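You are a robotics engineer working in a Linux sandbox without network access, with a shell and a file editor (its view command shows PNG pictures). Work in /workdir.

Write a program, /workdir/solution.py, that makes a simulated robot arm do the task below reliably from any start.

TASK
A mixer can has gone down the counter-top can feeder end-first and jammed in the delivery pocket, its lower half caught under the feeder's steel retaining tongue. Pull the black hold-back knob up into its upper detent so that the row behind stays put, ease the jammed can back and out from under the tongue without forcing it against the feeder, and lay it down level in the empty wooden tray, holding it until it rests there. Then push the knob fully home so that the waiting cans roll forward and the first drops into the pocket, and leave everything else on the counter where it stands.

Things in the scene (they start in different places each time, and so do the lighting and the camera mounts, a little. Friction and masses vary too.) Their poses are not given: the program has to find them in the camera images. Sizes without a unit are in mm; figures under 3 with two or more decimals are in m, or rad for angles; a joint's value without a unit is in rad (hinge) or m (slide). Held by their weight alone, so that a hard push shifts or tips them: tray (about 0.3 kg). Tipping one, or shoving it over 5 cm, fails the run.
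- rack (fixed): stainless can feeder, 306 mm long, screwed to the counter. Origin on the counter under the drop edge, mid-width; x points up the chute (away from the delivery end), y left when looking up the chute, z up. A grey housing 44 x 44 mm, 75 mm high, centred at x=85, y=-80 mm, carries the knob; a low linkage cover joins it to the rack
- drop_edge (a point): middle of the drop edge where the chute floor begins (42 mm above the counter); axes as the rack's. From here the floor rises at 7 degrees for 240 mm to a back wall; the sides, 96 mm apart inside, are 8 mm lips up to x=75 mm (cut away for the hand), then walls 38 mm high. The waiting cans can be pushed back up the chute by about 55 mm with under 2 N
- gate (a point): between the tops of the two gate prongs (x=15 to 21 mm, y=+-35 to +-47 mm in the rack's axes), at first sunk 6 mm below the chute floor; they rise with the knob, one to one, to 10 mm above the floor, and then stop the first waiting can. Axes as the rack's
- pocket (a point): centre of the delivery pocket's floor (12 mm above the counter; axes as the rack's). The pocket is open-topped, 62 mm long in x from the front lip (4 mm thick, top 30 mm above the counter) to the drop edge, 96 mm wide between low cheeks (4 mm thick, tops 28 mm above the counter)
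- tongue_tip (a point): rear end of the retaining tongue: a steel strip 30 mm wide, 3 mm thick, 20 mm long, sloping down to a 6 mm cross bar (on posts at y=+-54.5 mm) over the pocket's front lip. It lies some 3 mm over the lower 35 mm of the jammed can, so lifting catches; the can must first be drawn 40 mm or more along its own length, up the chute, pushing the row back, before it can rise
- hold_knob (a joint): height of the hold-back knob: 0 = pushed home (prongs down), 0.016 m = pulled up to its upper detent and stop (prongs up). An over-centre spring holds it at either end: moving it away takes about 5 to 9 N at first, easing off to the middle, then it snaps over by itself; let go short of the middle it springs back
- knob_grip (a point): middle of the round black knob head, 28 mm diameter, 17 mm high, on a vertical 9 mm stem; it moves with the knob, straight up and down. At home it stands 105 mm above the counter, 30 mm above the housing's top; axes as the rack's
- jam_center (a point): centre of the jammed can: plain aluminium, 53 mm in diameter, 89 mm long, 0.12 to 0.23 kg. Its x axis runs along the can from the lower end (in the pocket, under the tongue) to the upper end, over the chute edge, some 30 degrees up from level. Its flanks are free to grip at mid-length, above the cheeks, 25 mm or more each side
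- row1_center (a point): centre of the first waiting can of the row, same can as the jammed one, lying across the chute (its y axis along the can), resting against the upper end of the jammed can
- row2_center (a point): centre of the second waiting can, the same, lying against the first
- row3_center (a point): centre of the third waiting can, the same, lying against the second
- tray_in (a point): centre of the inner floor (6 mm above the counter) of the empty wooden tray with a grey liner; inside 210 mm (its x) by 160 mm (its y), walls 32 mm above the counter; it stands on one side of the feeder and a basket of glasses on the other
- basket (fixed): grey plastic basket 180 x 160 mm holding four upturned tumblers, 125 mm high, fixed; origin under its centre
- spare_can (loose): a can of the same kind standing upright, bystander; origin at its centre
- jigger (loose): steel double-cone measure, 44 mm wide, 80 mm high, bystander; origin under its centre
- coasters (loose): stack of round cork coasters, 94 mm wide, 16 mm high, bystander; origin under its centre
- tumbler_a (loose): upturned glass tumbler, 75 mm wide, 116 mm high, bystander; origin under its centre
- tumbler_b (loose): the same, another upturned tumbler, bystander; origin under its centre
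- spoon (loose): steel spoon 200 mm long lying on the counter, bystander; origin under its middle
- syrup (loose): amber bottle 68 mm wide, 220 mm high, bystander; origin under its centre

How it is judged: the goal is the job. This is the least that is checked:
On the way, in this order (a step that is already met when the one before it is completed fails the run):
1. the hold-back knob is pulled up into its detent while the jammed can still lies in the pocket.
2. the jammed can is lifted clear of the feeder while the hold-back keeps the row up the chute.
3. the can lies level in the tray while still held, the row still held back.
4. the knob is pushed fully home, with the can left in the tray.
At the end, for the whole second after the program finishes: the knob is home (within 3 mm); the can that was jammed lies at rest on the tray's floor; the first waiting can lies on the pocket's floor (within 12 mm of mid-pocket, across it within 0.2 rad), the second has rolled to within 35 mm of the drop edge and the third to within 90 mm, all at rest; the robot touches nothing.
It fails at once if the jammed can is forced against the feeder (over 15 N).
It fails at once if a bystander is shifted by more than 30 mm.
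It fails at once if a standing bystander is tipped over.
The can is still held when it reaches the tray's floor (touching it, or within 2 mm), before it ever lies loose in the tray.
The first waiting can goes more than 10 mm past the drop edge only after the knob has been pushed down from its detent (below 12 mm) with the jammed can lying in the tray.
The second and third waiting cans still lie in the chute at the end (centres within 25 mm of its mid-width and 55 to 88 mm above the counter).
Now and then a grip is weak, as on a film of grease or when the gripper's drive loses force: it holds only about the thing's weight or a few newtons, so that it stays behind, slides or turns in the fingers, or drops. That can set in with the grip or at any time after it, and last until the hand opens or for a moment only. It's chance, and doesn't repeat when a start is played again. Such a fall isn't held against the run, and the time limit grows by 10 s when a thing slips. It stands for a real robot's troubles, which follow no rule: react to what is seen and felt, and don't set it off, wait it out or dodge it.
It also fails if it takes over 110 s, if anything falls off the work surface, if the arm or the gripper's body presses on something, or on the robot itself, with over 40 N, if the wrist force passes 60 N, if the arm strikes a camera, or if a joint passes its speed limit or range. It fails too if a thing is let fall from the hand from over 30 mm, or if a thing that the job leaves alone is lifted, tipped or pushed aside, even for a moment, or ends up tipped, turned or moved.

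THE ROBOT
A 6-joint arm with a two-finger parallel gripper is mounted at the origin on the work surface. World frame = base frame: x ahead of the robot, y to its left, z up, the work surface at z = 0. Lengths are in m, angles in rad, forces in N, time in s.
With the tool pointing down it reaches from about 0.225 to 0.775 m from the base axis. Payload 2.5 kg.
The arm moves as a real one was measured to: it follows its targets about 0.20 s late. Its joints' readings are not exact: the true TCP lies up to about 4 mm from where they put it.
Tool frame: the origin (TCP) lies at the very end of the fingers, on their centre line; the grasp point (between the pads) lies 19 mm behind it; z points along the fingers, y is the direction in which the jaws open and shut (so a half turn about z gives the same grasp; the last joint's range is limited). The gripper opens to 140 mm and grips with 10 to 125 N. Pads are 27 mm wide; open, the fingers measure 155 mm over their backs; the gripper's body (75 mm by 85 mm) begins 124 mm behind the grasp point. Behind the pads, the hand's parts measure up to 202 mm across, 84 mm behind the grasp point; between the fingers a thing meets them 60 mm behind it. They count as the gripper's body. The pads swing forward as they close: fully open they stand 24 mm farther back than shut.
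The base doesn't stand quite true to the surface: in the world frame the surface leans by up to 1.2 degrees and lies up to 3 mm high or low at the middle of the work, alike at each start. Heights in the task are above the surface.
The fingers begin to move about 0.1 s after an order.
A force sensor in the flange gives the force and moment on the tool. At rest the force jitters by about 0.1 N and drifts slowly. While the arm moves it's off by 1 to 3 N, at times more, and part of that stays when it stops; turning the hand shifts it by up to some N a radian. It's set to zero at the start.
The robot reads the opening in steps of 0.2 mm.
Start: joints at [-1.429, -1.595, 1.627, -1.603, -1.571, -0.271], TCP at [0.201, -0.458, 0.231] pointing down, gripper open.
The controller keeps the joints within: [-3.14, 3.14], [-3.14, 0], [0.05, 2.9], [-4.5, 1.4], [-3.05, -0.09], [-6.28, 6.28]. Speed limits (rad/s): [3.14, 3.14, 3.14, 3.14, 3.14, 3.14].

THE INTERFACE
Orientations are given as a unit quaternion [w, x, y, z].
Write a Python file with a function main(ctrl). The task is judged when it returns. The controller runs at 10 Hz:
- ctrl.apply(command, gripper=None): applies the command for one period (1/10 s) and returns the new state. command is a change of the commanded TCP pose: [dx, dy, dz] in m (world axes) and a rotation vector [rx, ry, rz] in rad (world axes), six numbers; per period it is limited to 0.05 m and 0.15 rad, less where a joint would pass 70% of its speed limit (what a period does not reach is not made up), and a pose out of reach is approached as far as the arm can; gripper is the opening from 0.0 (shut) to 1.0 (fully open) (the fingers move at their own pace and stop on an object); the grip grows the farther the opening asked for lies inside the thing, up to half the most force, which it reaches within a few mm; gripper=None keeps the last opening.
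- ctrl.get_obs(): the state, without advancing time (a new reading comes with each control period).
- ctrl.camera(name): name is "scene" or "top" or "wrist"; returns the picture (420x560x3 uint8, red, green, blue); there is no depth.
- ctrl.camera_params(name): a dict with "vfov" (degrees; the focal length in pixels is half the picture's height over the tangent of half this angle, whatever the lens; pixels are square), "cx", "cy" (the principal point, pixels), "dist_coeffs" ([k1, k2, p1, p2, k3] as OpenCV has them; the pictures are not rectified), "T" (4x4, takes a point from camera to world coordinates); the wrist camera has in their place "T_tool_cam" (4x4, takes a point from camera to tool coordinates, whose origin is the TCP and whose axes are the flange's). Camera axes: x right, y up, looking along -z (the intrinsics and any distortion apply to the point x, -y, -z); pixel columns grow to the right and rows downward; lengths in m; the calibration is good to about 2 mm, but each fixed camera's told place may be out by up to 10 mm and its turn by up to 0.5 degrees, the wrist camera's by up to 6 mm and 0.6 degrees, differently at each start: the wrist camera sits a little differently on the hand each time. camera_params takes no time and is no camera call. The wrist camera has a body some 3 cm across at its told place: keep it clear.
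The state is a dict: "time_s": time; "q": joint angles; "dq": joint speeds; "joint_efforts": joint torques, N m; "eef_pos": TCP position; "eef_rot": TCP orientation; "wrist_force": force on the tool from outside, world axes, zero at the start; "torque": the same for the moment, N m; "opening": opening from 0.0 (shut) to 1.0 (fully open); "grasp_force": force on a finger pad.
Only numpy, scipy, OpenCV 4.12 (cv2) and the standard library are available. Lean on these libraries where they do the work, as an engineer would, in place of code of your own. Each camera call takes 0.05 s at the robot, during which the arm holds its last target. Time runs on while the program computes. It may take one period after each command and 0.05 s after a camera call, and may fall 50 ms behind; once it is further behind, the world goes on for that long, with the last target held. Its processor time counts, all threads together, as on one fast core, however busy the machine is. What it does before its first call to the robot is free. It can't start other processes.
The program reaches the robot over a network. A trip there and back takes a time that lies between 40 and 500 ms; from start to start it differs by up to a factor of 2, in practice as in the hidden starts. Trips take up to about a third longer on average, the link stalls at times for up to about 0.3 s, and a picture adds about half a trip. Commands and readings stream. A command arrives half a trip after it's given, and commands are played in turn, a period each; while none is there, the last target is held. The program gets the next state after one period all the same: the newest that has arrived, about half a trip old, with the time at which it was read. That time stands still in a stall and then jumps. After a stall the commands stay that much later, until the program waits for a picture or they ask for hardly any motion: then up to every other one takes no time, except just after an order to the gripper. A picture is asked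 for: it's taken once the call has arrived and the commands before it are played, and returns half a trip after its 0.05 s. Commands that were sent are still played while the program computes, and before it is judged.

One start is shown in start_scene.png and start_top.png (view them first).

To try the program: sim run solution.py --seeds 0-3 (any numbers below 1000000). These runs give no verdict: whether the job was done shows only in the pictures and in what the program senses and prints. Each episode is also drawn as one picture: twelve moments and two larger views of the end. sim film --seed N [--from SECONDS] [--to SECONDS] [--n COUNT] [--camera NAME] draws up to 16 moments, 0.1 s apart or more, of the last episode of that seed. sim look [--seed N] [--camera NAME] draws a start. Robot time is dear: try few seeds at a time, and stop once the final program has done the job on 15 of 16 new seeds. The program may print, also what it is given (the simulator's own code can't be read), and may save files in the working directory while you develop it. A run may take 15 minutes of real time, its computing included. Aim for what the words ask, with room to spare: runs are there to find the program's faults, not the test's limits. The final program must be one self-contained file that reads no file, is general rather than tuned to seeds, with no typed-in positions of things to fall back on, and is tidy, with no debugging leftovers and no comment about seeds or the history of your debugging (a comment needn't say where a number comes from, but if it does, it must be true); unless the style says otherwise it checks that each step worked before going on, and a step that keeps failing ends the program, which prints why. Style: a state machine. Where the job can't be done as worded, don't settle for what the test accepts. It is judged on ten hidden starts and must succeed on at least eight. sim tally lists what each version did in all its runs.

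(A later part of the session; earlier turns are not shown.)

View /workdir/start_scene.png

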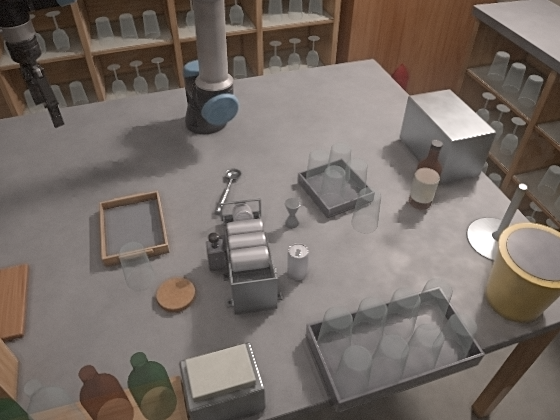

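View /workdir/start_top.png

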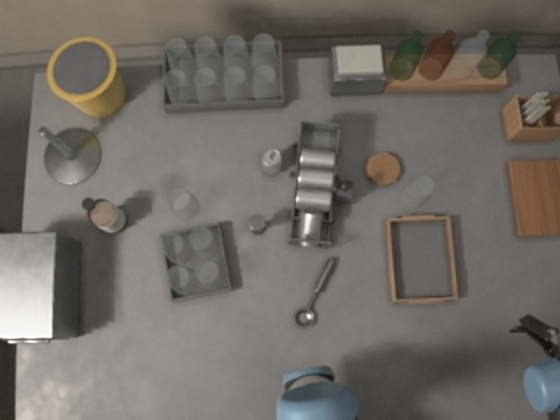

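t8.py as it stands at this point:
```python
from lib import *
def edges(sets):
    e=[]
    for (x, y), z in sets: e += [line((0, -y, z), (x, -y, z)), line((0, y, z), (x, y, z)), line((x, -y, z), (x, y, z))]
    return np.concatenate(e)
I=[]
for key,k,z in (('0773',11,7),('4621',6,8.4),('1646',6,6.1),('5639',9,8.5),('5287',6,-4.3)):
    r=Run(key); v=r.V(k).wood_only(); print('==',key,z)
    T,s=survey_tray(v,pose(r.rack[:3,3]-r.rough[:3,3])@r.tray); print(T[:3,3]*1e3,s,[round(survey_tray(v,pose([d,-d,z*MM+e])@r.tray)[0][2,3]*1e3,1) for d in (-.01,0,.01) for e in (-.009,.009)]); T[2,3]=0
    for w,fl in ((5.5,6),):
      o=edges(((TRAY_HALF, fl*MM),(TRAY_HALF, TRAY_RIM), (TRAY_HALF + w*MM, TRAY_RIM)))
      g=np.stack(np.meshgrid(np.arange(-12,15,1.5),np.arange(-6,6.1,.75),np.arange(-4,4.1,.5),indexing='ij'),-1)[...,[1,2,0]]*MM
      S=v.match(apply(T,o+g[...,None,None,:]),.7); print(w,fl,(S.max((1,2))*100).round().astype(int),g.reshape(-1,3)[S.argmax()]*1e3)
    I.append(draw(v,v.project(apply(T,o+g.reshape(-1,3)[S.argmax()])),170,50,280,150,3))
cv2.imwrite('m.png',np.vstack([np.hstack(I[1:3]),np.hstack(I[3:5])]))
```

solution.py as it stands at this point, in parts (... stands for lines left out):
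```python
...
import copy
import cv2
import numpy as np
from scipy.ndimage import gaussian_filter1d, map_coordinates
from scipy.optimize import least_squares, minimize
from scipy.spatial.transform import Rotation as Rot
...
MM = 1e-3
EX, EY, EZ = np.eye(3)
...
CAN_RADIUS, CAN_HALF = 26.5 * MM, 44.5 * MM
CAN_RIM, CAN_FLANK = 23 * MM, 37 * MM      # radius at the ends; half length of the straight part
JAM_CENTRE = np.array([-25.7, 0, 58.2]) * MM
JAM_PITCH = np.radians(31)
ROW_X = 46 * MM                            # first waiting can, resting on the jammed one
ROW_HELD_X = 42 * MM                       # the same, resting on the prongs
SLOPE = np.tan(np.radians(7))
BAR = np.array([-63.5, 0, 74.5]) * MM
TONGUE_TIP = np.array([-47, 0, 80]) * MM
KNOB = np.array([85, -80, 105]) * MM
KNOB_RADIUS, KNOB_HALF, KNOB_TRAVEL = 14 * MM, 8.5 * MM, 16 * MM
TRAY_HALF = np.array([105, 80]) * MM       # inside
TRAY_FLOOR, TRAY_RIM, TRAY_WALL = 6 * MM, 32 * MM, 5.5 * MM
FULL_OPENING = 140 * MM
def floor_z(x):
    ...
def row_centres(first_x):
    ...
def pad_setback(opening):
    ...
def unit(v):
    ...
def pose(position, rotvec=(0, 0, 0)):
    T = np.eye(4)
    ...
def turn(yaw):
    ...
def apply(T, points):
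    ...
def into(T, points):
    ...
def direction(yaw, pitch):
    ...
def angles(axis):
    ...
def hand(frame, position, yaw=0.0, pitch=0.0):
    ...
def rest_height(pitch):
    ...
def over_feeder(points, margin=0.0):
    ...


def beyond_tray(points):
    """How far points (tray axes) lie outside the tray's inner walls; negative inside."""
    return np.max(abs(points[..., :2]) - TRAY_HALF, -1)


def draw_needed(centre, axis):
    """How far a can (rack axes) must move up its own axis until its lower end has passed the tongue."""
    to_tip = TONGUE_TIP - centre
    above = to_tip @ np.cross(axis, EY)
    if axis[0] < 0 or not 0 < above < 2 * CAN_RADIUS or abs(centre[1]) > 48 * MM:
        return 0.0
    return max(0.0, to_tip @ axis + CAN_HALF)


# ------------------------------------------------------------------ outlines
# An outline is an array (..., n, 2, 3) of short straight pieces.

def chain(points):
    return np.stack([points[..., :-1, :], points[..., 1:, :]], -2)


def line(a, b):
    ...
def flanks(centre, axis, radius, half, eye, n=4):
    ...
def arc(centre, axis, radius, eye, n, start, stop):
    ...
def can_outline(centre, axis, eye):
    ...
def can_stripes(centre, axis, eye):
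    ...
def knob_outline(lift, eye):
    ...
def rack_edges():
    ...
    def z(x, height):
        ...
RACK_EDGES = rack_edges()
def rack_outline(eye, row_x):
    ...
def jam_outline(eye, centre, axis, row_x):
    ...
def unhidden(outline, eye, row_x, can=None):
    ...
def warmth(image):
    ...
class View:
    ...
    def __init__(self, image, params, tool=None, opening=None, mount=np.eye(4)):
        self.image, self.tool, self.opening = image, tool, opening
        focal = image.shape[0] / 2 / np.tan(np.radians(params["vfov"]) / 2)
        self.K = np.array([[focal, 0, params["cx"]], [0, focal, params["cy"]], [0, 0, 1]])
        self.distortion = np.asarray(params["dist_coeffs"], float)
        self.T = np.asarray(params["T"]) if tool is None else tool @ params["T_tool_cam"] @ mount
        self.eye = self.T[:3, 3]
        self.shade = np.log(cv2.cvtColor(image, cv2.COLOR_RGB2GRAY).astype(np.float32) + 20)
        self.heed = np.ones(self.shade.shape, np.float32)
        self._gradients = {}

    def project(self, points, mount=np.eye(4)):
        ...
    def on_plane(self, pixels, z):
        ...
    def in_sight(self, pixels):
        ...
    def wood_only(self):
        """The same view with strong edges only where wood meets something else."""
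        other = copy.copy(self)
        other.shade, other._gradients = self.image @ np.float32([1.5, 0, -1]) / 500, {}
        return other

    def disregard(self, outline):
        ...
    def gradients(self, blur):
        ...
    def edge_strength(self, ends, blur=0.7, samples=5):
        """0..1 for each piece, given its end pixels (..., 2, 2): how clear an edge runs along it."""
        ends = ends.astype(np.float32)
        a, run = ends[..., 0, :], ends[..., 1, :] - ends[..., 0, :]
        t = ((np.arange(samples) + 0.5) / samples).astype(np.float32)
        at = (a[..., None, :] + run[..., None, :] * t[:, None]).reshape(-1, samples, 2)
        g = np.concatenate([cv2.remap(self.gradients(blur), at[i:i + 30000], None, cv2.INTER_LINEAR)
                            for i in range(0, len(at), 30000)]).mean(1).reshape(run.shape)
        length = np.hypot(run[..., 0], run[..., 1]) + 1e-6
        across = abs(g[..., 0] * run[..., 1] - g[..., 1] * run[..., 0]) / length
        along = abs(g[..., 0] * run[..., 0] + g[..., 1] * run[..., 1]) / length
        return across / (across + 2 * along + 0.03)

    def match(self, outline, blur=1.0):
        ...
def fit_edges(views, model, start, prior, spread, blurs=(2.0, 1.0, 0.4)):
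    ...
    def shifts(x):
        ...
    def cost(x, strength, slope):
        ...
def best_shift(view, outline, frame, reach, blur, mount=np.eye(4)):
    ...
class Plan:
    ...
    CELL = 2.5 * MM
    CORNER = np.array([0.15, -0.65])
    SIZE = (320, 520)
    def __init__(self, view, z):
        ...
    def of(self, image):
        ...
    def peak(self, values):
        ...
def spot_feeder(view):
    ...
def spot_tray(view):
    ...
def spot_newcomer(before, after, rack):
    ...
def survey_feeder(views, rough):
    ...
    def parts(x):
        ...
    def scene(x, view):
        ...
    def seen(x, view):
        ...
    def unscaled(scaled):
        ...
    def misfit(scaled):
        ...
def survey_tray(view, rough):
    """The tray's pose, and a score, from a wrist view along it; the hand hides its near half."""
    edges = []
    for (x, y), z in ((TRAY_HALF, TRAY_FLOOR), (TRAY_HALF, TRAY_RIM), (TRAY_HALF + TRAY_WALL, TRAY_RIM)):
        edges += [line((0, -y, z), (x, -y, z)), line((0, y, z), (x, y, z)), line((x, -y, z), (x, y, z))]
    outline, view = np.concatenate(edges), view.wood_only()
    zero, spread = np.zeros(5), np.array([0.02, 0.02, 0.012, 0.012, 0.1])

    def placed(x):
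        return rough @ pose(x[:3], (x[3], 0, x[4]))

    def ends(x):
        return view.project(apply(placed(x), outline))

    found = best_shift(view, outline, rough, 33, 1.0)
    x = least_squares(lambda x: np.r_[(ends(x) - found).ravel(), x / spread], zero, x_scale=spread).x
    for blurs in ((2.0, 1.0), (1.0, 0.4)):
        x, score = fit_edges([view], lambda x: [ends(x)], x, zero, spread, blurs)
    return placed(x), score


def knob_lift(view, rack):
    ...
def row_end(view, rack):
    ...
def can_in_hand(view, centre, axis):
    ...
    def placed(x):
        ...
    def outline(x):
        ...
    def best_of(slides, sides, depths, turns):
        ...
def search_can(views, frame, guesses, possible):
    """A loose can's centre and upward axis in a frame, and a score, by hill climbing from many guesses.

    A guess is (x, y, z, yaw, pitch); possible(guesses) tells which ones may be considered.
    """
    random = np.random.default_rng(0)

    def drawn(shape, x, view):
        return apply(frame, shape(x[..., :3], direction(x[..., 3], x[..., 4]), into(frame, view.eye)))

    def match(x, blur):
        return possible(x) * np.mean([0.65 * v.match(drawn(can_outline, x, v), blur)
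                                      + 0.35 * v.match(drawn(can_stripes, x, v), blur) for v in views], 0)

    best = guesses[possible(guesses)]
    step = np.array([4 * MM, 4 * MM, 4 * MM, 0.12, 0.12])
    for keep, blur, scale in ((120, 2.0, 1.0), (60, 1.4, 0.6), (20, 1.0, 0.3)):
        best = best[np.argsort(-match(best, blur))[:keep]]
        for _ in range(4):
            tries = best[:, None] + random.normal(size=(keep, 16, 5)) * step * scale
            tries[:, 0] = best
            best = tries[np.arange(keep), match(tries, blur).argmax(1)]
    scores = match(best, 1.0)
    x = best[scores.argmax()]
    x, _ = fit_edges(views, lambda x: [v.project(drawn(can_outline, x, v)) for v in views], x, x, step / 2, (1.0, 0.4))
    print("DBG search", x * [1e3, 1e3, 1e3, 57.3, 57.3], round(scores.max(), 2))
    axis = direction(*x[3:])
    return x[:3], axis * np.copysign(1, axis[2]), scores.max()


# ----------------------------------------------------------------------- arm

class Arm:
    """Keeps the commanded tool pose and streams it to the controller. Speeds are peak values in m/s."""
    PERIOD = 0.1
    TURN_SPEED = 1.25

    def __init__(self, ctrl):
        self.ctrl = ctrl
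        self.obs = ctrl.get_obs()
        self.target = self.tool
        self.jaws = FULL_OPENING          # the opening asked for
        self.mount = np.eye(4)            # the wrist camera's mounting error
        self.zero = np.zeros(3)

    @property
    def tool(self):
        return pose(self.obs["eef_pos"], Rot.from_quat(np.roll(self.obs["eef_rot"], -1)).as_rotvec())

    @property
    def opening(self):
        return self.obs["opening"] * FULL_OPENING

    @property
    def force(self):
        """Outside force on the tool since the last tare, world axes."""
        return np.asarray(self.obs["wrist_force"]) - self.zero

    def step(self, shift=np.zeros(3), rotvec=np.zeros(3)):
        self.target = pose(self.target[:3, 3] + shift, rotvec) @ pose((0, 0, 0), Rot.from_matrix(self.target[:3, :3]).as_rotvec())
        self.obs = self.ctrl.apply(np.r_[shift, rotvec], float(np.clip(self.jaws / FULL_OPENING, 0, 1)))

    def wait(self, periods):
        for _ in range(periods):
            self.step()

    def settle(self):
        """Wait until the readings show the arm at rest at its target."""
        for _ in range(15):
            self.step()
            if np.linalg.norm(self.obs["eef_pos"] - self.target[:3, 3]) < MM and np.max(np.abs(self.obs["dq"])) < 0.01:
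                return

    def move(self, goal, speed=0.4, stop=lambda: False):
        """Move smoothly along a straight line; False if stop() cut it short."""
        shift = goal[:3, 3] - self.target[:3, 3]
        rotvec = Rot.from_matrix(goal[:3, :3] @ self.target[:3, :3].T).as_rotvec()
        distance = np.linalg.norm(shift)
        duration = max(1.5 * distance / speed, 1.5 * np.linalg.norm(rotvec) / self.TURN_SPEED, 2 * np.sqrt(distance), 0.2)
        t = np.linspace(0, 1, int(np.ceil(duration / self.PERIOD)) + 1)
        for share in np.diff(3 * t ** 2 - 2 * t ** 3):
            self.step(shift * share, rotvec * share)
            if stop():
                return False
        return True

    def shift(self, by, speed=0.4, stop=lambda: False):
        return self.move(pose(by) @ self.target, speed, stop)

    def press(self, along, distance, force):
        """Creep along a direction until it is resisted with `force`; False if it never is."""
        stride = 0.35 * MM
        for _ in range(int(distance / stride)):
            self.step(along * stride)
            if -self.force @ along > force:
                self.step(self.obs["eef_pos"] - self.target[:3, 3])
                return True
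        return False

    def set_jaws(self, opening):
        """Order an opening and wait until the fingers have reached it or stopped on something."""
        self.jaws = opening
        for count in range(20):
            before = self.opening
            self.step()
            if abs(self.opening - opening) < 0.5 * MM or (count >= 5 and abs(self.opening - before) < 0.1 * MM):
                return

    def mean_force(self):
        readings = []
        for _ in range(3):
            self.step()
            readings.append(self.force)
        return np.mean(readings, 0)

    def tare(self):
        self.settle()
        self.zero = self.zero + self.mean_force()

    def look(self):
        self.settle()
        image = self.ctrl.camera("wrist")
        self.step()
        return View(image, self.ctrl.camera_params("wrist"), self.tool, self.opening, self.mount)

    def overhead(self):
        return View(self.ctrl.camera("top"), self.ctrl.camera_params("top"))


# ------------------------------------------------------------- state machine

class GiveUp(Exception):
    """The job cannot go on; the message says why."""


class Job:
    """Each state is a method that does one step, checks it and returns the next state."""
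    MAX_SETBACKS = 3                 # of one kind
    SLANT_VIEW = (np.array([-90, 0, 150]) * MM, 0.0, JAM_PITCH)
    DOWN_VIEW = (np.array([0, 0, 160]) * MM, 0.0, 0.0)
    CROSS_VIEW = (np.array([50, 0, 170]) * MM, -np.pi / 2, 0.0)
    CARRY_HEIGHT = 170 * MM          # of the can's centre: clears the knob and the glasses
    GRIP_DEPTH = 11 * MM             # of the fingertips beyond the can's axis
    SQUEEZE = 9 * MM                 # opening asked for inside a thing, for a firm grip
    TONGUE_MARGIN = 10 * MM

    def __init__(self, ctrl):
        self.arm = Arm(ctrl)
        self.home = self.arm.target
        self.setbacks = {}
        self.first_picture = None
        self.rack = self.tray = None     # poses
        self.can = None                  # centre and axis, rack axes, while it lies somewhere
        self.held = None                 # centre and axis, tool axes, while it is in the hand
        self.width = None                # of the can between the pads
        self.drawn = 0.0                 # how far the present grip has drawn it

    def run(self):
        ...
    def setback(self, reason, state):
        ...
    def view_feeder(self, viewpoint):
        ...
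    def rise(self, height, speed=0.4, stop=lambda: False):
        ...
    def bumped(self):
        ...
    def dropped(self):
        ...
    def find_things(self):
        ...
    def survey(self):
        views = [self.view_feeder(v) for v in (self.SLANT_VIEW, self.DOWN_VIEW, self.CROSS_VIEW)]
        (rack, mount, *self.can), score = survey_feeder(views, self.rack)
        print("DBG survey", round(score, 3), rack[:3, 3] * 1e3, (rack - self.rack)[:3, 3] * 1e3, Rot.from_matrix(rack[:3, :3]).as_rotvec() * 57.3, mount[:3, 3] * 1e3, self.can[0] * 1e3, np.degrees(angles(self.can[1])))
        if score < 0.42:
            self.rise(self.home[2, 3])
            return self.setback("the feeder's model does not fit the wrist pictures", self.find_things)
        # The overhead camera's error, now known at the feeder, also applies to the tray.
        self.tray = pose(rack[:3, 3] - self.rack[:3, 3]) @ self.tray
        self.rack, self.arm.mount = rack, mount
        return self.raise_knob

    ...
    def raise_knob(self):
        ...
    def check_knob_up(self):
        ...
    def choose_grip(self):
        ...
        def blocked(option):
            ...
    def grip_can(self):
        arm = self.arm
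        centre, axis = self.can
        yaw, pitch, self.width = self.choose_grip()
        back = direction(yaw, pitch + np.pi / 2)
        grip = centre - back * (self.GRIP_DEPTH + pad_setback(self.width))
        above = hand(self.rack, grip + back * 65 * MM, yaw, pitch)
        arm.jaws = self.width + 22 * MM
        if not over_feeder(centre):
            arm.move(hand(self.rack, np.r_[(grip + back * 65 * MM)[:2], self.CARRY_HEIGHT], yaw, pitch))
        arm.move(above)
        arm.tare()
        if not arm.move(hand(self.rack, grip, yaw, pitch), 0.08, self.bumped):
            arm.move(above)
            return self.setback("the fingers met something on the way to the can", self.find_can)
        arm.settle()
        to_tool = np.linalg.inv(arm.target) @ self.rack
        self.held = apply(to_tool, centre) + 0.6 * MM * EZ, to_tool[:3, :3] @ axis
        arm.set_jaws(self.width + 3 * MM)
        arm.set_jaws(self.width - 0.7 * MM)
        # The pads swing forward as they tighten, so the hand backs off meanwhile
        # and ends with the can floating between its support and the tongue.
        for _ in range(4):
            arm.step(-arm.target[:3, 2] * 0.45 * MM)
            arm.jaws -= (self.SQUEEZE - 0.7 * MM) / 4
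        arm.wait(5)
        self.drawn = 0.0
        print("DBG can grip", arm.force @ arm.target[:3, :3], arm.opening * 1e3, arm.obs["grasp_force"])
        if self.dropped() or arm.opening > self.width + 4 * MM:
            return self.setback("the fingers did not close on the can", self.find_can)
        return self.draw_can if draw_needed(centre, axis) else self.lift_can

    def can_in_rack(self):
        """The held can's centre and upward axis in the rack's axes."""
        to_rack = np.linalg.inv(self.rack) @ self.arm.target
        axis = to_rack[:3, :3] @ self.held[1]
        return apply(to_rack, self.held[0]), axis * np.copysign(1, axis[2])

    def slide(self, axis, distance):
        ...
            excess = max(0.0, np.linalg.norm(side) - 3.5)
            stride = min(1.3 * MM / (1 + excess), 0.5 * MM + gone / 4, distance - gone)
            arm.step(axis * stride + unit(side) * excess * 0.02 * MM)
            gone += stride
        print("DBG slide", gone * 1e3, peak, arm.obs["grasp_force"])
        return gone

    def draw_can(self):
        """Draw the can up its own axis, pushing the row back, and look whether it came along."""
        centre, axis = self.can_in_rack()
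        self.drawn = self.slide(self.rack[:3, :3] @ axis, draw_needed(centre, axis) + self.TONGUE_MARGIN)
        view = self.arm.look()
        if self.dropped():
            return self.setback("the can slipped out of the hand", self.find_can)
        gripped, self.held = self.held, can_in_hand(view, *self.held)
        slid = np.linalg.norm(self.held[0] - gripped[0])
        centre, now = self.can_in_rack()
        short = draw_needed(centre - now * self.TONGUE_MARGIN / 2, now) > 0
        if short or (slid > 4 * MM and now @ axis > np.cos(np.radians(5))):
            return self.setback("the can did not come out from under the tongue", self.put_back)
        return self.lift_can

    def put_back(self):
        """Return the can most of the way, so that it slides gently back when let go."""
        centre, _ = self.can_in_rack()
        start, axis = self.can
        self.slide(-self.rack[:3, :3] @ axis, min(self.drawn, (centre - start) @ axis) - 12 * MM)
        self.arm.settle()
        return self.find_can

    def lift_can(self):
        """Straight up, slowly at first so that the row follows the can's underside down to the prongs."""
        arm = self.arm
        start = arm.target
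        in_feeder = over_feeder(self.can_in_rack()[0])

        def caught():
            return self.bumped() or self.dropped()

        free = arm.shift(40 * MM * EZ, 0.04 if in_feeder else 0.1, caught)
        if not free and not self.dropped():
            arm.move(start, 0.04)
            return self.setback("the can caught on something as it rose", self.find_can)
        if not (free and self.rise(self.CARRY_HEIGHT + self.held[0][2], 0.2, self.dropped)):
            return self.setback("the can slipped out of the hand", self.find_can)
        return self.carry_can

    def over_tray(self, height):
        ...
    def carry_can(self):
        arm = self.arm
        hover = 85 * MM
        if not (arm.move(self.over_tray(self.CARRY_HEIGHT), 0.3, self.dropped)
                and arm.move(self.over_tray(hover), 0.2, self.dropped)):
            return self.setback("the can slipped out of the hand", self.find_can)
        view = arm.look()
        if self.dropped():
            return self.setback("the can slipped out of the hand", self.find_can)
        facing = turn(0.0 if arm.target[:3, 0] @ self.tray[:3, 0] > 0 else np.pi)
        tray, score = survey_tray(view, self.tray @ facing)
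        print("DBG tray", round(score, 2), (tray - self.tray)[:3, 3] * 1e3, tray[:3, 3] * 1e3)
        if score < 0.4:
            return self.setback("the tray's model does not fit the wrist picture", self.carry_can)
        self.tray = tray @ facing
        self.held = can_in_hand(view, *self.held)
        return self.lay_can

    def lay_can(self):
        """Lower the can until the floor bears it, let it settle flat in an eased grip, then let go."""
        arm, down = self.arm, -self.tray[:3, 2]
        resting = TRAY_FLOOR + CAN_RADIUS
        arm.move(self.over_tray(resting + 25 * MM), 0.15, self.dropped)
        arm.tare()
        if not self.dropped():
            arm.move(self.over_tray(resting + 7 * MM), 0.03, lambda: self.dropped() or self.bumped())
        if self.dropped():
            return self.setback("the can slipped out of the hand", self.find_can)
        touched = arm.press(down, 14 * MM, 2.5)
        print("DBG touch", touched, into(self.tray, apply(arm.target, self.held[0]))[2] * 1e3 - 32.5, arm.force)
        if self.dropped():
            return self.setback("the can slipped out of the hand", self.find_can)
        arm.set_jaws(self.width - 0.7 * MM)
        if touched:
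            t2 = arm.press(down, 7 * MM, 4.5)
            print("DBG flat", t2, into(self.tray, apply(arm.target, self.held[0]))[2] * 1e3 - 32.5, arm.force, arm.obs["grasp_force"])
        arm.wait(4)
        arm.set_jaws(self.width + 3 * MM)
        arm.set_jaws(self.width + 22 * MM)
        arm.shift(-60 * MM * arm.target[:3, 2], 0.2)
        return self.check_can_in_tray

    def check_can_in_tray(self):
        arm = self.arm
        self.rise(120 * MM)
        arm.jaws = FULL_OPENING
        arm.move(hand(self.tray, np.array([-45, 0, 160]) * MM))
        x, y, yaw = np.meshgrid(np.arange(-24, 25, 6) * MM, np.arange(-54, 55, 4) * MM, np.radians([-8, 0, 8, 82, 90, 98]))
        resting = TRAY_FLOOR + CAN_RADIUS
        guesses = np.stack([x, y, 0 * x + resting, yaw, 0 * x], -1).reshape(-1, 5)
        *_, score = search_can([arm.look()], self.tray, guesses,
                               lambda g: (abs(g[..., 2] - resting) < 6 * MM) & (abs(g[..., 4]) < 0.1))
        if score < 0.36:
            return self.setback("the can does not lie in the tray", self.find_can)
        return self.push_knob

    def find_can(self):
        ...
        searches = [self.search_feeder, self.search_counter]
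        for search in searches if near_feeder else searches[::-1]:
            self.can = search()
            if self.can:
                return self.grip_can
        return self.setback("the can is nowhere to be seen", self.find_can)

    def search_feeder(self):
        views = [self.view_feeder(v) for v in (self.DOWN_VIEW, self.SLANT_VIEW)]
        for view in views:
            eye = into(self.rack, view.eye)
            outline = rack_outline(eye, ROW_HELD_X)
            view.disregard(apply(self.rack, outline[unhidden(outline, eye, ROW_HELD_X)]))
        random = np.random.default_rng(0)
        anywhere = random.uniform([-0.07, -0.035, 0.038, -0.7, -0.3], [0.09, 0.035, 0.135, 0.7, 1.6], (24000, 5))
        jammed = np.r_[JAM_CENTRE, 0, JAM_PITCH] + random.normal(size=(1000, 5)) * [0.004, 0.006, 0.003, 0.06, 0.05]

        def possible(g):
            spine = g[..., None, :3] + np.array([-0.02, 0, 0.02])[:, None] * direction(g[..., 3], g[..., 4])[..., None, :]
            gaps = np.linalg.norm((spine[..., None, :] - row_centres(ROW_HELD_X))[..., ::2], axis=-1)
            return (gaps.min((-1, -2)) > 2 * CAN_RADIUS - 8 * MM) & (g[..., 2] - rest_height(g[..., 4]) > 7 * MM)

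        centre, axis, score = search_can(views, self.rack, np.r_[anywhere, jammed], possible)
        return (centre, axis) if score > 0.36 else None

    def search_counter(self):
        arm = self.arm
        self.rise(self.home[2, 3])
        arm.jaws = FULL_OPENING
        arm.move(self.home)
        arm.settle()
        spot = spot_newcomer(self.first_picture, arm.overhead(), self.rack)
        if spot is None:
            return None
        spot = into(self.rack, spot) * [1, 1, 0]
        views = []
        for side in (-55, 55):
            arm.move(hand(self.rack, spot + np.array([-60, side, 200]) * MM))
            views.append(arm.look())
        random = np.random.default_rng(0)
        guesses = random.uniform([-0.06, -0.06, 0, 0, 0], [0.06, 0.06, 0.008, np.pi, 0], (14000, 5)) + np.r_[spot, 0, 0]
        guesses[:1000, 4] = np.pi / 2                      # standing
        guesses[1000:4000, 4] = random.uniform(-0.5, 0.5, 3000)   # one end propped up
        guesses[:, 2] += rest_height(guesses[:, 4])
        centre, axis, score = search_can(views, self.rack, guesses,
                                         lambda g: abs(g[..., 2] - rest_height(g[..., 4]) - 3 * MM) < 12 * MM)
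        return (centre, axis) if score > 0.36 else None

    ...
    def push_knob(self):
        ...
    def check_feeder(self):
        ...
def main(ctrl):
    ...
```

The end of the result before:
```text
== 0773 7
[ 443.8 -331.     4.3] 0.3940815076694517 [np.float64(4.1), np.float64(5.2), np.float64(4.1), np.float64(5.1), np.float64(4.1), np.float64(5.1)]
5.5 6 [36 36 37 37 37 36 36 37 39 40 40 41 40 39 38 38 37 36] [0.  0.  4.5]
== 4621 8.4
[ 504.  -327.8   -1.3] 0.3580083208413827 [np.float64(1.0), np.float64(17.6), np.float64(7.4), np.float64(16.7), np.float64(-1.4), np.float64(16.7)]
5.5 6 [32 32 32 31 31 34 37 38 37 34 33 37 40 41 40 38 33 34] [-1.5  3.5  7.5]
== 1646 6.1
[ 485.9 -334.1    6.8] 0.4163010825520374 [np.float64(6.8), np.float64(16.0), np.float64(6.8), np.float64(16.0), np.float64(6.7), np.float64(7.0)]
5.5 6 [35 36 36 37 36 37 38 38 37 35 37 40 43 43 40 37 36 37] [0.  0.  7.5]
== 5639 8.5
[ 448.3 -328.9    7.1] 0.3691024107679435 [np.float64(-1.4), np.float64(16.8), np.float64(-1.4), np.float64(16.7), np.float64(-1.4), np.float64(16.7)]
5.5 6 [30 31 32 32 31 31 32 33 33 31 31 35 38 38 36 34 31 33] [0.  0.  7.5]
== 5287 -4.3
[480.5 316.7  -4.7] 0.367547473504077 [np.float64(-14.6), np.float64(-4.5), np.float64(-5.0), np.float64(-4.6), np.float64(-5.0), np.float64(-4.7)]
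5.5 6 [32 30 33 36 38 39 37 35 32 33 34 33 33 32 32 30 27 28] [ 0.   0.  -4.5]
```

```bash
cd /workdir; python3 - <<'E'
s=open('solution.py').read()
def rep(a,b):
    global s
    assert s.count(a)==1,a
    s=s.replace(a,b)
rep('''"""The same view with strong edges only where wood meets something else."""''','''"""The same view, counting only edges that have wood on their left."""''')
rep('''other.shade, other._gradients = self.image @ np.float32([1.5, 0, -1]) / 500, {}''','''other.shade, other.one_sided, other._gradients = self.image @ np.float32([1.5, 0, -1]) / 500, True, {}''')
rep('''        self._gradients = {}
''','''        self.one_sided = False
        self._gradients = {}
''')
rep('''        across = abs(g[..., 0] * run[..., 1] - g[..., 1] * run[..., 0]) / length
''','''        across = (g[..., 0] * run[..., 1] - g[..., 1] * run[..., 0]) / length
        across = np.maximum(across, 0) if self.one_sided else abs(across)
''')
rep('''    for (x, y), z in ((TRAY_HALF, TRAY_FLOOR), (TRAY_HALF, TRAY_RIM), (TRAY_HALF + TRAY_WALL, TRAY_RIM)):
        edges += [line((0, -y, z), (x, -y, z)), line((0, y, z), (x, y, z)), line((x, -y, z), (x, y, z))]
''','''    for (x, y), z, sense in ((TRAY_HALF, TRAY_FLOOR, -1), (TRAY_HALF, TRAY_RIM, -1), (TRAY_HALF + TRAY_WALL, TRAY_RIM, 1)):
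        corners = np.array([(0, -y, z), (x, -y, z), (x, y, z), (0, y, z)])[::sense]
        edges += [line(a, b) for a, b in chain(corners)]
''')
rep('''    for blurs in ((2.0, 1.0), (1.0, 0.4)):
        x, score = fit_edges([view], lambda x: [ends(x)], x, zero, spread, blurs)
    return placed(x), score''','''    fits = [fit_edges([view], lambda x: [ends(x)], x + [0, 0, z, 0, 0], zero, spread) for z in (-8 * MM, 0, 8 * MM)]
    x, score = max(fits, key=lambda fit: fit[1])
    return placed(x), score''')
open('solution.py','w').write(s)
E
sed -i '/for w,fl/,$d' t8.py; OMP_NUM_THREADS=1 python3 t8.py | sed 's/np.float64//g'
```

```text
== 0773 7
[ 443.7 -331.     4.6] 0.39561361903006426 [(4.6), (5.1), (4.4), (5.0), (4.3), (5.0)]
== 4621 8.4
[ 501.8 -324.6    7.7] 0.39623658146410407 [(-2.1), (19.4), (7.3), (14.8), (7.9), (7.7)]
== 1646 6.1
[ 485.9 -334.1    6.9] 0.4164234669479484 [(6.7), (11.7), (7.5), (7.0), (6.7), (6.9)]
== 5639 8.5
[ 448.1 -328.9    7.8] 0.36876821348012323 [(7.3), (7.3), (7.3), (7.3), (7.7), (7.0)]
== 5287 -4.3
[480.5 316.7  -4.8] 0.3666691129686388 [(-6.3), (-4.6), (-4.8), (-4.7), (-4.4), (-4.7)]
```

```bash
cd /workdir; python3 - <<'E'
s=open('solution.py').read()
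def rep(a,b):
    global s
    assert s.count(a)==1,a
    s=s.replace(a,b)
rep('''    fits = [fit_edges([view], lambda x: [ends(x)], x + [0, 0, z, 0, 0], zero, spread) for z in (-8 * MM, 0, 8 * MM)]
    x, score = max(fits, key=lambda fit: fit[1])
''','''    x, _ = fit_edges([view], lambda x: [ends(x)], x, zero, spread, (3.0, 2.0))
    across = np.arange(-4, 4.1, 1.0) * MM
    nearby = np.stack(np.meshgrid(across, across, np.arange(-14, 14.1, 2.0) * MM), -1).reshape(-1, 3)
    x[:3] += nearby[view.match(apply(placed(x), outline + nearby[:, None, None])).argmax()]
    x, score = fit_edges([view], lambda x: [ends(x)], x, zero, spread, (1.0, 0.4))
''')
open('solution.py','w').write(s)
E
OMP_NUM_THREADS=1 python3 t8.py | sed 's/np.float64//g'
```

```text
== 0773 7
[ 443.7 -331.     4.3] 0.39447965946951286 [(4.1), (5.1), (4.1), (5.1), (4.1), (5.0)]
== 4621 8.4
[ 501.8 -324.6    7.6] 0.39664116468305993 [(7.5), (7.8), (7.5), (7.8), (7.5), (7.8)]
== 1646 6.1
[ 485.9 -334.1    6.8] 0.4162822094603577 [(6.8), (7.0), (6.7), (7.0), (6.7), (7.0)]
== 5639 8.5
[ 448.2 -328.9    7.1] 0.36865776028165215 [(7.0), (7.3), (7.0), (7.3), (7.0), (7.3)]
== 5287 -4.3
[480.4 316.8  -4.7] 0.3677593650309112 [(-4.9), (-4.5), (-4.9), (-4.6), (-4.9), (-4.7)]
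```

```bash
cd /workdir; python3 - <<'E'
s=open('solution.py').read()
def rep(a,b):
    global s
    assert s.count(a)==1,a
    s=s.replace(a,b)
def between(a,b,new):
    global s
    i=s.index(a); j=s.index(b,i); s=s[:i]+new+s[j:]
between('def draw_needed','# ------------------------------------------------------------------ outlines','''def under_tongue(centre, axis):
    """Whether a can (rack axes, axis upward) lies where the tongue would catch it if it were lifted."""
    above = (TONGUE_TIP - centre) @ np.cross(axis, EY)
    return axis[0] > 0 and 0 < above < 2 * CAN_RADIUS and abs(centre[1]) < 48 * MM and overlap(centre, axis) > 0


def overlap(centre, axis):
    """How far a can must move up its own axis until its lower end passes the tongue's tip."""
    return (TONGUE_TIP - centre) @ axis + CAN_HALF


''')
rep("return self.draw_can if draw_needed(centre, axis) else self.lift_can","return self.draw_can if under_tongue(centre, axis) else self.lift_can")
between('    def can_in_rack','    def slide','''    def held_centre(self):
        """The held can's centre, rack axes."""
        return into(self.rack, apply(self.arm.target, self.held[0]))

''')
between('    def draw_can','    def lift_can','''    def draw_can(self):
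        """Draw the can up its own axis, pushing the row back, and look whether it came along."""
        start, axis = self.can
        clearance = 8 * MM if self.drawn else 10 * MM
        self.drawn += self.slide(self.rack[:3, :3] @ axis, overlap(self.held_centre(), axis) + clearance)
        view = self.arm.look()
        if self.dropped():
            return self.setback(self.SLIPPED, self.find_can)
        self.held = can_in_hand(view, *self.held)
        caught = overlap(self.held_centre(), axis)
        if caught < -5 * MM:
            return self.lift_can
        if caught < 4 * MM:
            return self.setback("the can is not quite clear of the tongue", self.draw_can)
        return self.setback("the can is still under the tongue", self.put_back)

    def put_back(self):
        """Return the can most of the way, so that it slides gently back when let go."""
        start, axis = self.can
        self.slide(-self.rack[:3, :3] @ axis, (self.held_centre() - start) @ axis - 12 * MM)
        self.arm.settle()
        return self.find_can

''')
s=s.replace('"the can slipped out of the hand"','self.SLIPPED')
rep("    TONGUE_MARGIN = 10 * MM\n",'    SLIPPED = "the can slipped out of the hand"\n')
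rep("over_feeder(self.can_in_rack()[0])","over_feeder(self.held_centre())")
rep("if score < 0.4:\n            return self.setback(\"the tray","if score < 0.2:\n            return self.setback(\"the tray")
rep("self.rack, self.arm.mount = rack, mount","self.rack, self.arm.mount = rack, self.arm.mount @ mount")
rep('''    def press(self, along, distance, force):
        """Creep along a direction until it is resisted with `force`; False if it never is."""
        stride = 0.35 * MM
''','''    def press(self, along, distance, force, speed=0.003):
        """Creep along a direction until it is resisted with `force`; False if it never is."""
        stride = speed * self.PERIOD
''')
between('        arm.move(self.over_tray(resting + 25','        arm.wait(4)\n        arm.set_jaws(self.width + 3','''        arm.move(self.over_tray(resting + 20 * MM), 0.15, self.dropped)
        arm.tare()
        touched = not self.dropped() and (arm.press(down, 14 * MM, 3.0, 0.007) or arm.press(down, 12 * MM, 2.5))
        if self.dropped():
            return self.setback(self.SLIPPED, self.find_can)
        height = into(self.tray, apply(arm.target, self.held[0]))[2] - resting
        print("DBG touch", touched, height * 1e3, arm.force)
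        if touched:                      # a weak grip feels no floor: the can is then on it, and has slid
            arm.set_jaws(self.width - 0.6 * MM)
            t2 = arm.press(down, height + 6 * MM, 6.0)
            print("DBG flat", t2, into(self.tray, apply(arm.target, self.held[0]))[2] * 1e3 - 32.5, arm.force, arm.obs["grasp_force"])
''')
between('        x, y, yaw = np.meshgrid(np.arange(-24','        return self.push_knob\n\n    def find_can','''        resting = TRAY_FLOOR + CAN_RADIUS
        x, y, yaw = np.meshgrid(np.arange(-60, 61, 6) * MM, np.arange(-54, 55, 4) * MM, np.radians([-8, 0, 8, 82, 90, 98]))
        guesses = np.stack([x, y, 0 * x + resting, yaw, 0 * x], -1).reshape(-1, 5)
        *_, score = search_can([arm.look()], self.tray, guesses,
                               lambda g: (abs(g[..., 2] - resting) < 6 * MM) & (abs(g[..., 4]) < 0.1))
        if score < 0.33:
            return self.setback("the can does not lie in the tray", self.find_can)
''')
between('    def search_feeder','    def search_counter','''    def search_feeder(self):
        views = [self.view_feeder(v) for v in self.SEARCH_VIEWS]
        for view in views:
            eye = into(self.rack, view.eye)
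            outline = rack_outline(eye, ROW_HELD_X)
            view.disregard(apply(self.rack, outline[unhidden(outline, eye, ROW_HELD_X)]))
        random = np.random.default_rng(0)
        anywhere = random.uniform([-0.07, -0.035, 0.038, -0.7, -0.3], [0.09, 0.035, 0.135, 0.7, 1.6], (20000, 5))
        jam = np.r_[self.jam[0], angles(self.jam[1])]
        jammed = jam + random.normal(size=(600, 5)) * [0.002, 0.006, 0.001, 0.06, 0.01]

        def clear_of_row(g):
            spine = g[..., None, :3] + np.array([-0.02, 0, 0.02])[:, None] * direction(g[..., 3], g[..., 4])[..., None, :]
            gaps = np.linalg.norm((spine[..., None, :] - row_centres(ROW_HELD_X))[..., ::2], axis=-1)
            return (gaps.min((-1, -2)) > 2 * CAN_RADIUS - 8 * MM) & (g[..., 2] - rest_height(g[..., 4]) > 7 * MM)

        centre, axis, score = search_can(views, self.rack, np.r_[anywhere, jammed], clear_of_row)
        if score < 0.3:
            return None
        yaw, pitch = angles(axis)
        if np.linalg.norm((centre - jam[:3])[::2]) < 6 * MM and abs(pitch - jam[4]) < 0.09:
            # Back in the jam, where the feeder fixes its height and pitch better than these pictures do.
            return np.array([jam[0], centre[1], jam[2]]), direction(yaw, jam[4])
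        return centre, axis

''')
rep("return (centre, axis) if score > 0.36 else None","return (centre, axis) if score > 0.3 else None")
rep("    CARRY_HEIGHT = 170","    SEARCH_VIEWS = [(np.array([-10, y, 175]) * MM, 0.0, 0.0) for y in (-55, 95)] + [SLANT_VIEW]\n    CARRY_HEIGHT = 170")
rep("(rack, mount, *self.can), score = survey_feeder(views, self.rack)","(rack, mount, *self.jam), score = survey_feeder(views, self.rack)\n        self.can = self.jam")
rep("        self.can = None     ","        self.jam = None                  # the can's centre and axis, rack axes, as first found\n        self.can = None     ")
open('solution.py','w').write(s)
E
cat > fault.py <<'E'


# ---- development fault injection
_J = Job
class Job(_J):
    def __init__(s, ctrl):
        super().__init__(ctrl); s.n = None; s.done = False
        real = ctrl.apply
        class C:
            def __getattr__(_, k): return getattr(ctrl, k)
            def apply(_, c, g=None):
                if s.n is not None:
                    s.n += 1
                    if FAULT[1] <= s.n < FAULT[1] + FAULT[2] and g < .4: g = FAULT[3] / 140
                return real(c, g)
        s.arm.ctrl = C()
        f = getattr(s, FAULT[0])
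        def wrapped():
            if s.n is None: s.n = 0
            return f()
        wrapped.__name__ = FAULT[0]; setattr(s, FAULT[0], wrapped)
E
cat > frun.sh <<'E'
# usage: frun.sh seed "fault tuple"
(cat solution.py; echo "FAULT=$2"; cat fault.py rec.py) > run_$1.py; sim run run_$1.py --seeds $1 | grep -v "DBG row"
E
bash frun.sh 5 "('draw_can',1,42,52.9)"; bash frun.sh 6 "('lift_can',14,4,58)"; bash frun.sh 7 "('carry_can',8,4,58)"
```

```text
seed 5: ran (83.24 s, 3.14 s of it while the program computed)
  peaks (forces smoothed over 0.04 s; joint_speed as a share of its limit): {'wrist_N': 16.45, 'joint_speed': 0.5}
  printed:
      0.0 s  find_things
    DBG find 0.26129335165023804 0.5044491291046143
      0.1 s  survey
    DBG survey 0.569 [599.76  41.01   2.15] [7.26 1.01 2.15] [ 0.19 -0.43 -5.81] [-1.97 -3.14 -0.14] [-25.74   0.65  57.3 ] [ 0.41 30.12]
     10.2 s  raise_knob
    DBG knob grip [ 0.04  3.32 -4.72] 24.676 61.16846904158592
    DBG knob pulled [-1.07  3.89 -4.09] 24.477000000000004 62.22255080938339
     18.1 s  check_knob_up
    DBG lift 0.016
     21.5 s  grip_can
    DBG can grip [0.52 0.02 1.96] 49.551 63.64813685417175
     26.9 s  draw_can
    DBG slide 47.49856161602761 [2.72 0.77 2.21] 1.9560751877725124
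    DBG inhand [-33.75   0.75   6.75 -13.5 ] 0.29 0.56
             the can is still under the tongue
     31.8 s  put_back
    DBG slide 1.7485616160273794 [1.48 0.04 3.27] 64.0932550560683
     32.8 s  find_can
    DBG search [-26.6    1.51  58.08   1.34  28.2 ] 0.38
     41.0 s  grip_can
    DBG can grip [ 1.2  -0.28  2.38] 49.551 63.6451715324074
     47.5 s  draw_can
    DBG slide 47.476561492919956 [2.9  0.64 2.67] 63.81631650030613
    DBG inhand [ 0.    0.75 -0.75  1.5 ] 0.51 0.51
     52.5 s  lift_can
     54.6 s  carry_can
    DBG tray 0.42 [-1.57  5.81 -5.51] [495.68 331.83  -3.36]
    DBG inhand [-3.    0.75  3.75 -6.5 ] 0.51 0.55
     58.5 s  lay_can
    DBG touch True -0.2839279619279225 [-1.4  -0.51  5.27]
    DBG flat True -1.1776338718040158 [-2.78 -1.98 11.21] 9.09549593925476
     68.2 s  check_can_in_tray
    DBG search [-0.22  0.45 30.68 -0.38  3.23] 0.49
     70.4 s  push_knob
    DBG push True 1.6884043123457788 [-3.27  0.52  7.98]
     78.5 s  check_feeder
    DBG end -0.0005 0.08700000000000001
    done: the can lies in the tray, the knob is home and the row has moved up
    REC 3301
seed 5 drawn, picture: /workdir/pics/film_8_5.png
1 run
seed 6: ran (61.55 s, 1.23 s of it while the program computed)
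  peaks (forces smoothed over 0.04 s; joint_speed as a share of its limit): {'wrist_N': 15.2, 'joint_speed': 0.49}
  printed:
      0.0 s  find_things
    DBG find 0.2442200928926468 0.5093944072723389
      0.1 s  survey
    DBG survey 0.578 [584.22 -10.89   2.37] [4.22 1.61 2.37] [-0.31 -0.72 -3.18] [-1.18  0.89 -4.86] [-26.28   1.09  58.62] [ 0.22 31.53]
      9.9 s  raise_knob
    DBG knob grip [-0.06  0.07 -3.45] 24.477000000000004 61.10857553780079
    DBG knob pulled [-0.96  1.03 -3.53] 24.477000000000004 62.21243754029274
     18.2 s  check_knob_up
    DBG lift 0.0165
     21.6 s  grip_can
    DBG can grip [1.05 0.04 2.02] 49.551 63.52132558822632
     27.0 s  draw_can
    DBG slide 48.016374586861694 [2.59 0.59 2.22] 63.687400817871094
    DBG inhand [-0.75  1.5   1.5  -1.5 ] 0.46 0.47
     32.1 s  lift_can
     34.1 s  carry_can
    DBG tray 0.37 [-2.85 -0.11  5.01] [ 491.37 -331.01    7.38]
    DBG inhand [-33.75   0.75  13.5   16.5 ] 0.25 0.4
     37.9 s  lay_can
    DBG touch True 4.079725805372907 [-0.01  0.81  5.32]
    DBG flat True 3.0968137567480767 [-0.04  1.11  8.48] 6.851926892995834
     46.4 s  check_can_in_tray
    DBG search [-0.16 -1.67 28.11  0.46  2.69] 0.5
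     48.9 s  push_knob
    DBG push True 0.9042094574407272 [-3.4   0.26  8.05]
     56.9 s  check_feeder
    DBG end -0.0005 0.08650000000000001
    done: the can lies in the tray, the knob is home and the row has moved up
    REC 5629
seed 6 drawn, picture: /workdir/pics/film_9_6.png
1 run
seed 7: ran (84.19 s, 2.2 s of it while the program computed)
  peaks (forces smoothed over 0.04 s; joint_speed as a share of its limit): {'wrist_N': 18.49, 'joint_speed': 0.49}
  printed:
      0.0 s  find_things
    DBG find 0.267357736825943 0.6509634256362915
      0.1 s  survey
    DBG survey 0.549 [588.7   50.4    1.17] [-1.3  -2.1   1.17] [-0.32 -0.37 -7.24] [ 1.46  0.05 -3.4 ] [-25.56   1.05  58.14] [ 0.62 31.02]
      9.8 s  raise_knob
    DBG knob grip [-0.   -0.95 -2.72] 24.676 61.15912310779095
    DBG knob pulled [-1.14  1.16 -3.51] 24.477000000000004 62.21316911280155
     18.2 s  check_knob_up
    DBG lift 0.017
     21.4 s  grip_can
    DBG can grip [0.26 0.35 2.24] 49.551 63.67259223014116
     26.6 s  draw_can
    DBG slide 47.38082174679829 [3.19 0.99 2.42] 63.79022433422506
    DBG inhand [ 0.   0.  -1.5  0. ] 0.54 0.54
     31.5 s  lift_can
     33.5 s  carry_can
             the can slipped out of the hand
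     35.1 s  find_can
    DBG change 0.15947414934635162 0.5325 -0.2425
    DBG search [ -13.21 -295.95   26.43  170.77    6.21] 0.52
     43.2 s  grip_can
    DBG can grip [0.06 0.38 1.51] 87.56 66.11510038375854
     51.0 s  lift_can
     52.4 s  carry_can
    DBG tray 0.37 [1.9  2.57 5.17] [ 458.1  -329.52    6.35]
    DBG inhand [-15.   -1.5  -7.5   0. ] 0.23 0.39
     56.3 s  lay_can
    DBG touch True 3.837402706591338 [-1.8   2.32  9.29]
    DBG flat True 3.5088992342873198 [-1.66  2.45 10.25] 21.015110313892365
     64.5 s  check_can_in_tray
    DBG search [32.49  2.45 37.86 90.73  5.1 ] 0.49
     66.8 s  push_knob
    DBG push True 1.7123298239157396 [-4.27  0.66  8.6 ]
     74.4 s  check_feeder
    DBG end -0.0005 0.1305
             the row has not rolled forward
     77.3 s  check_feeder
    DBG end 0.0 0.1305
             the row has not rolled forward
     79.1 s  check_feeder
    DBG end 0.0 0.1305
             the row has not rolled forward
     80.9 s  check_feeder
    DBG end 0.0 0.1305
    stopped: the row has not rolled forward, 4 times over
    REC 7712
seed 7 drawn, picture: /workdir/pics/film_10_7.png
1 run
```

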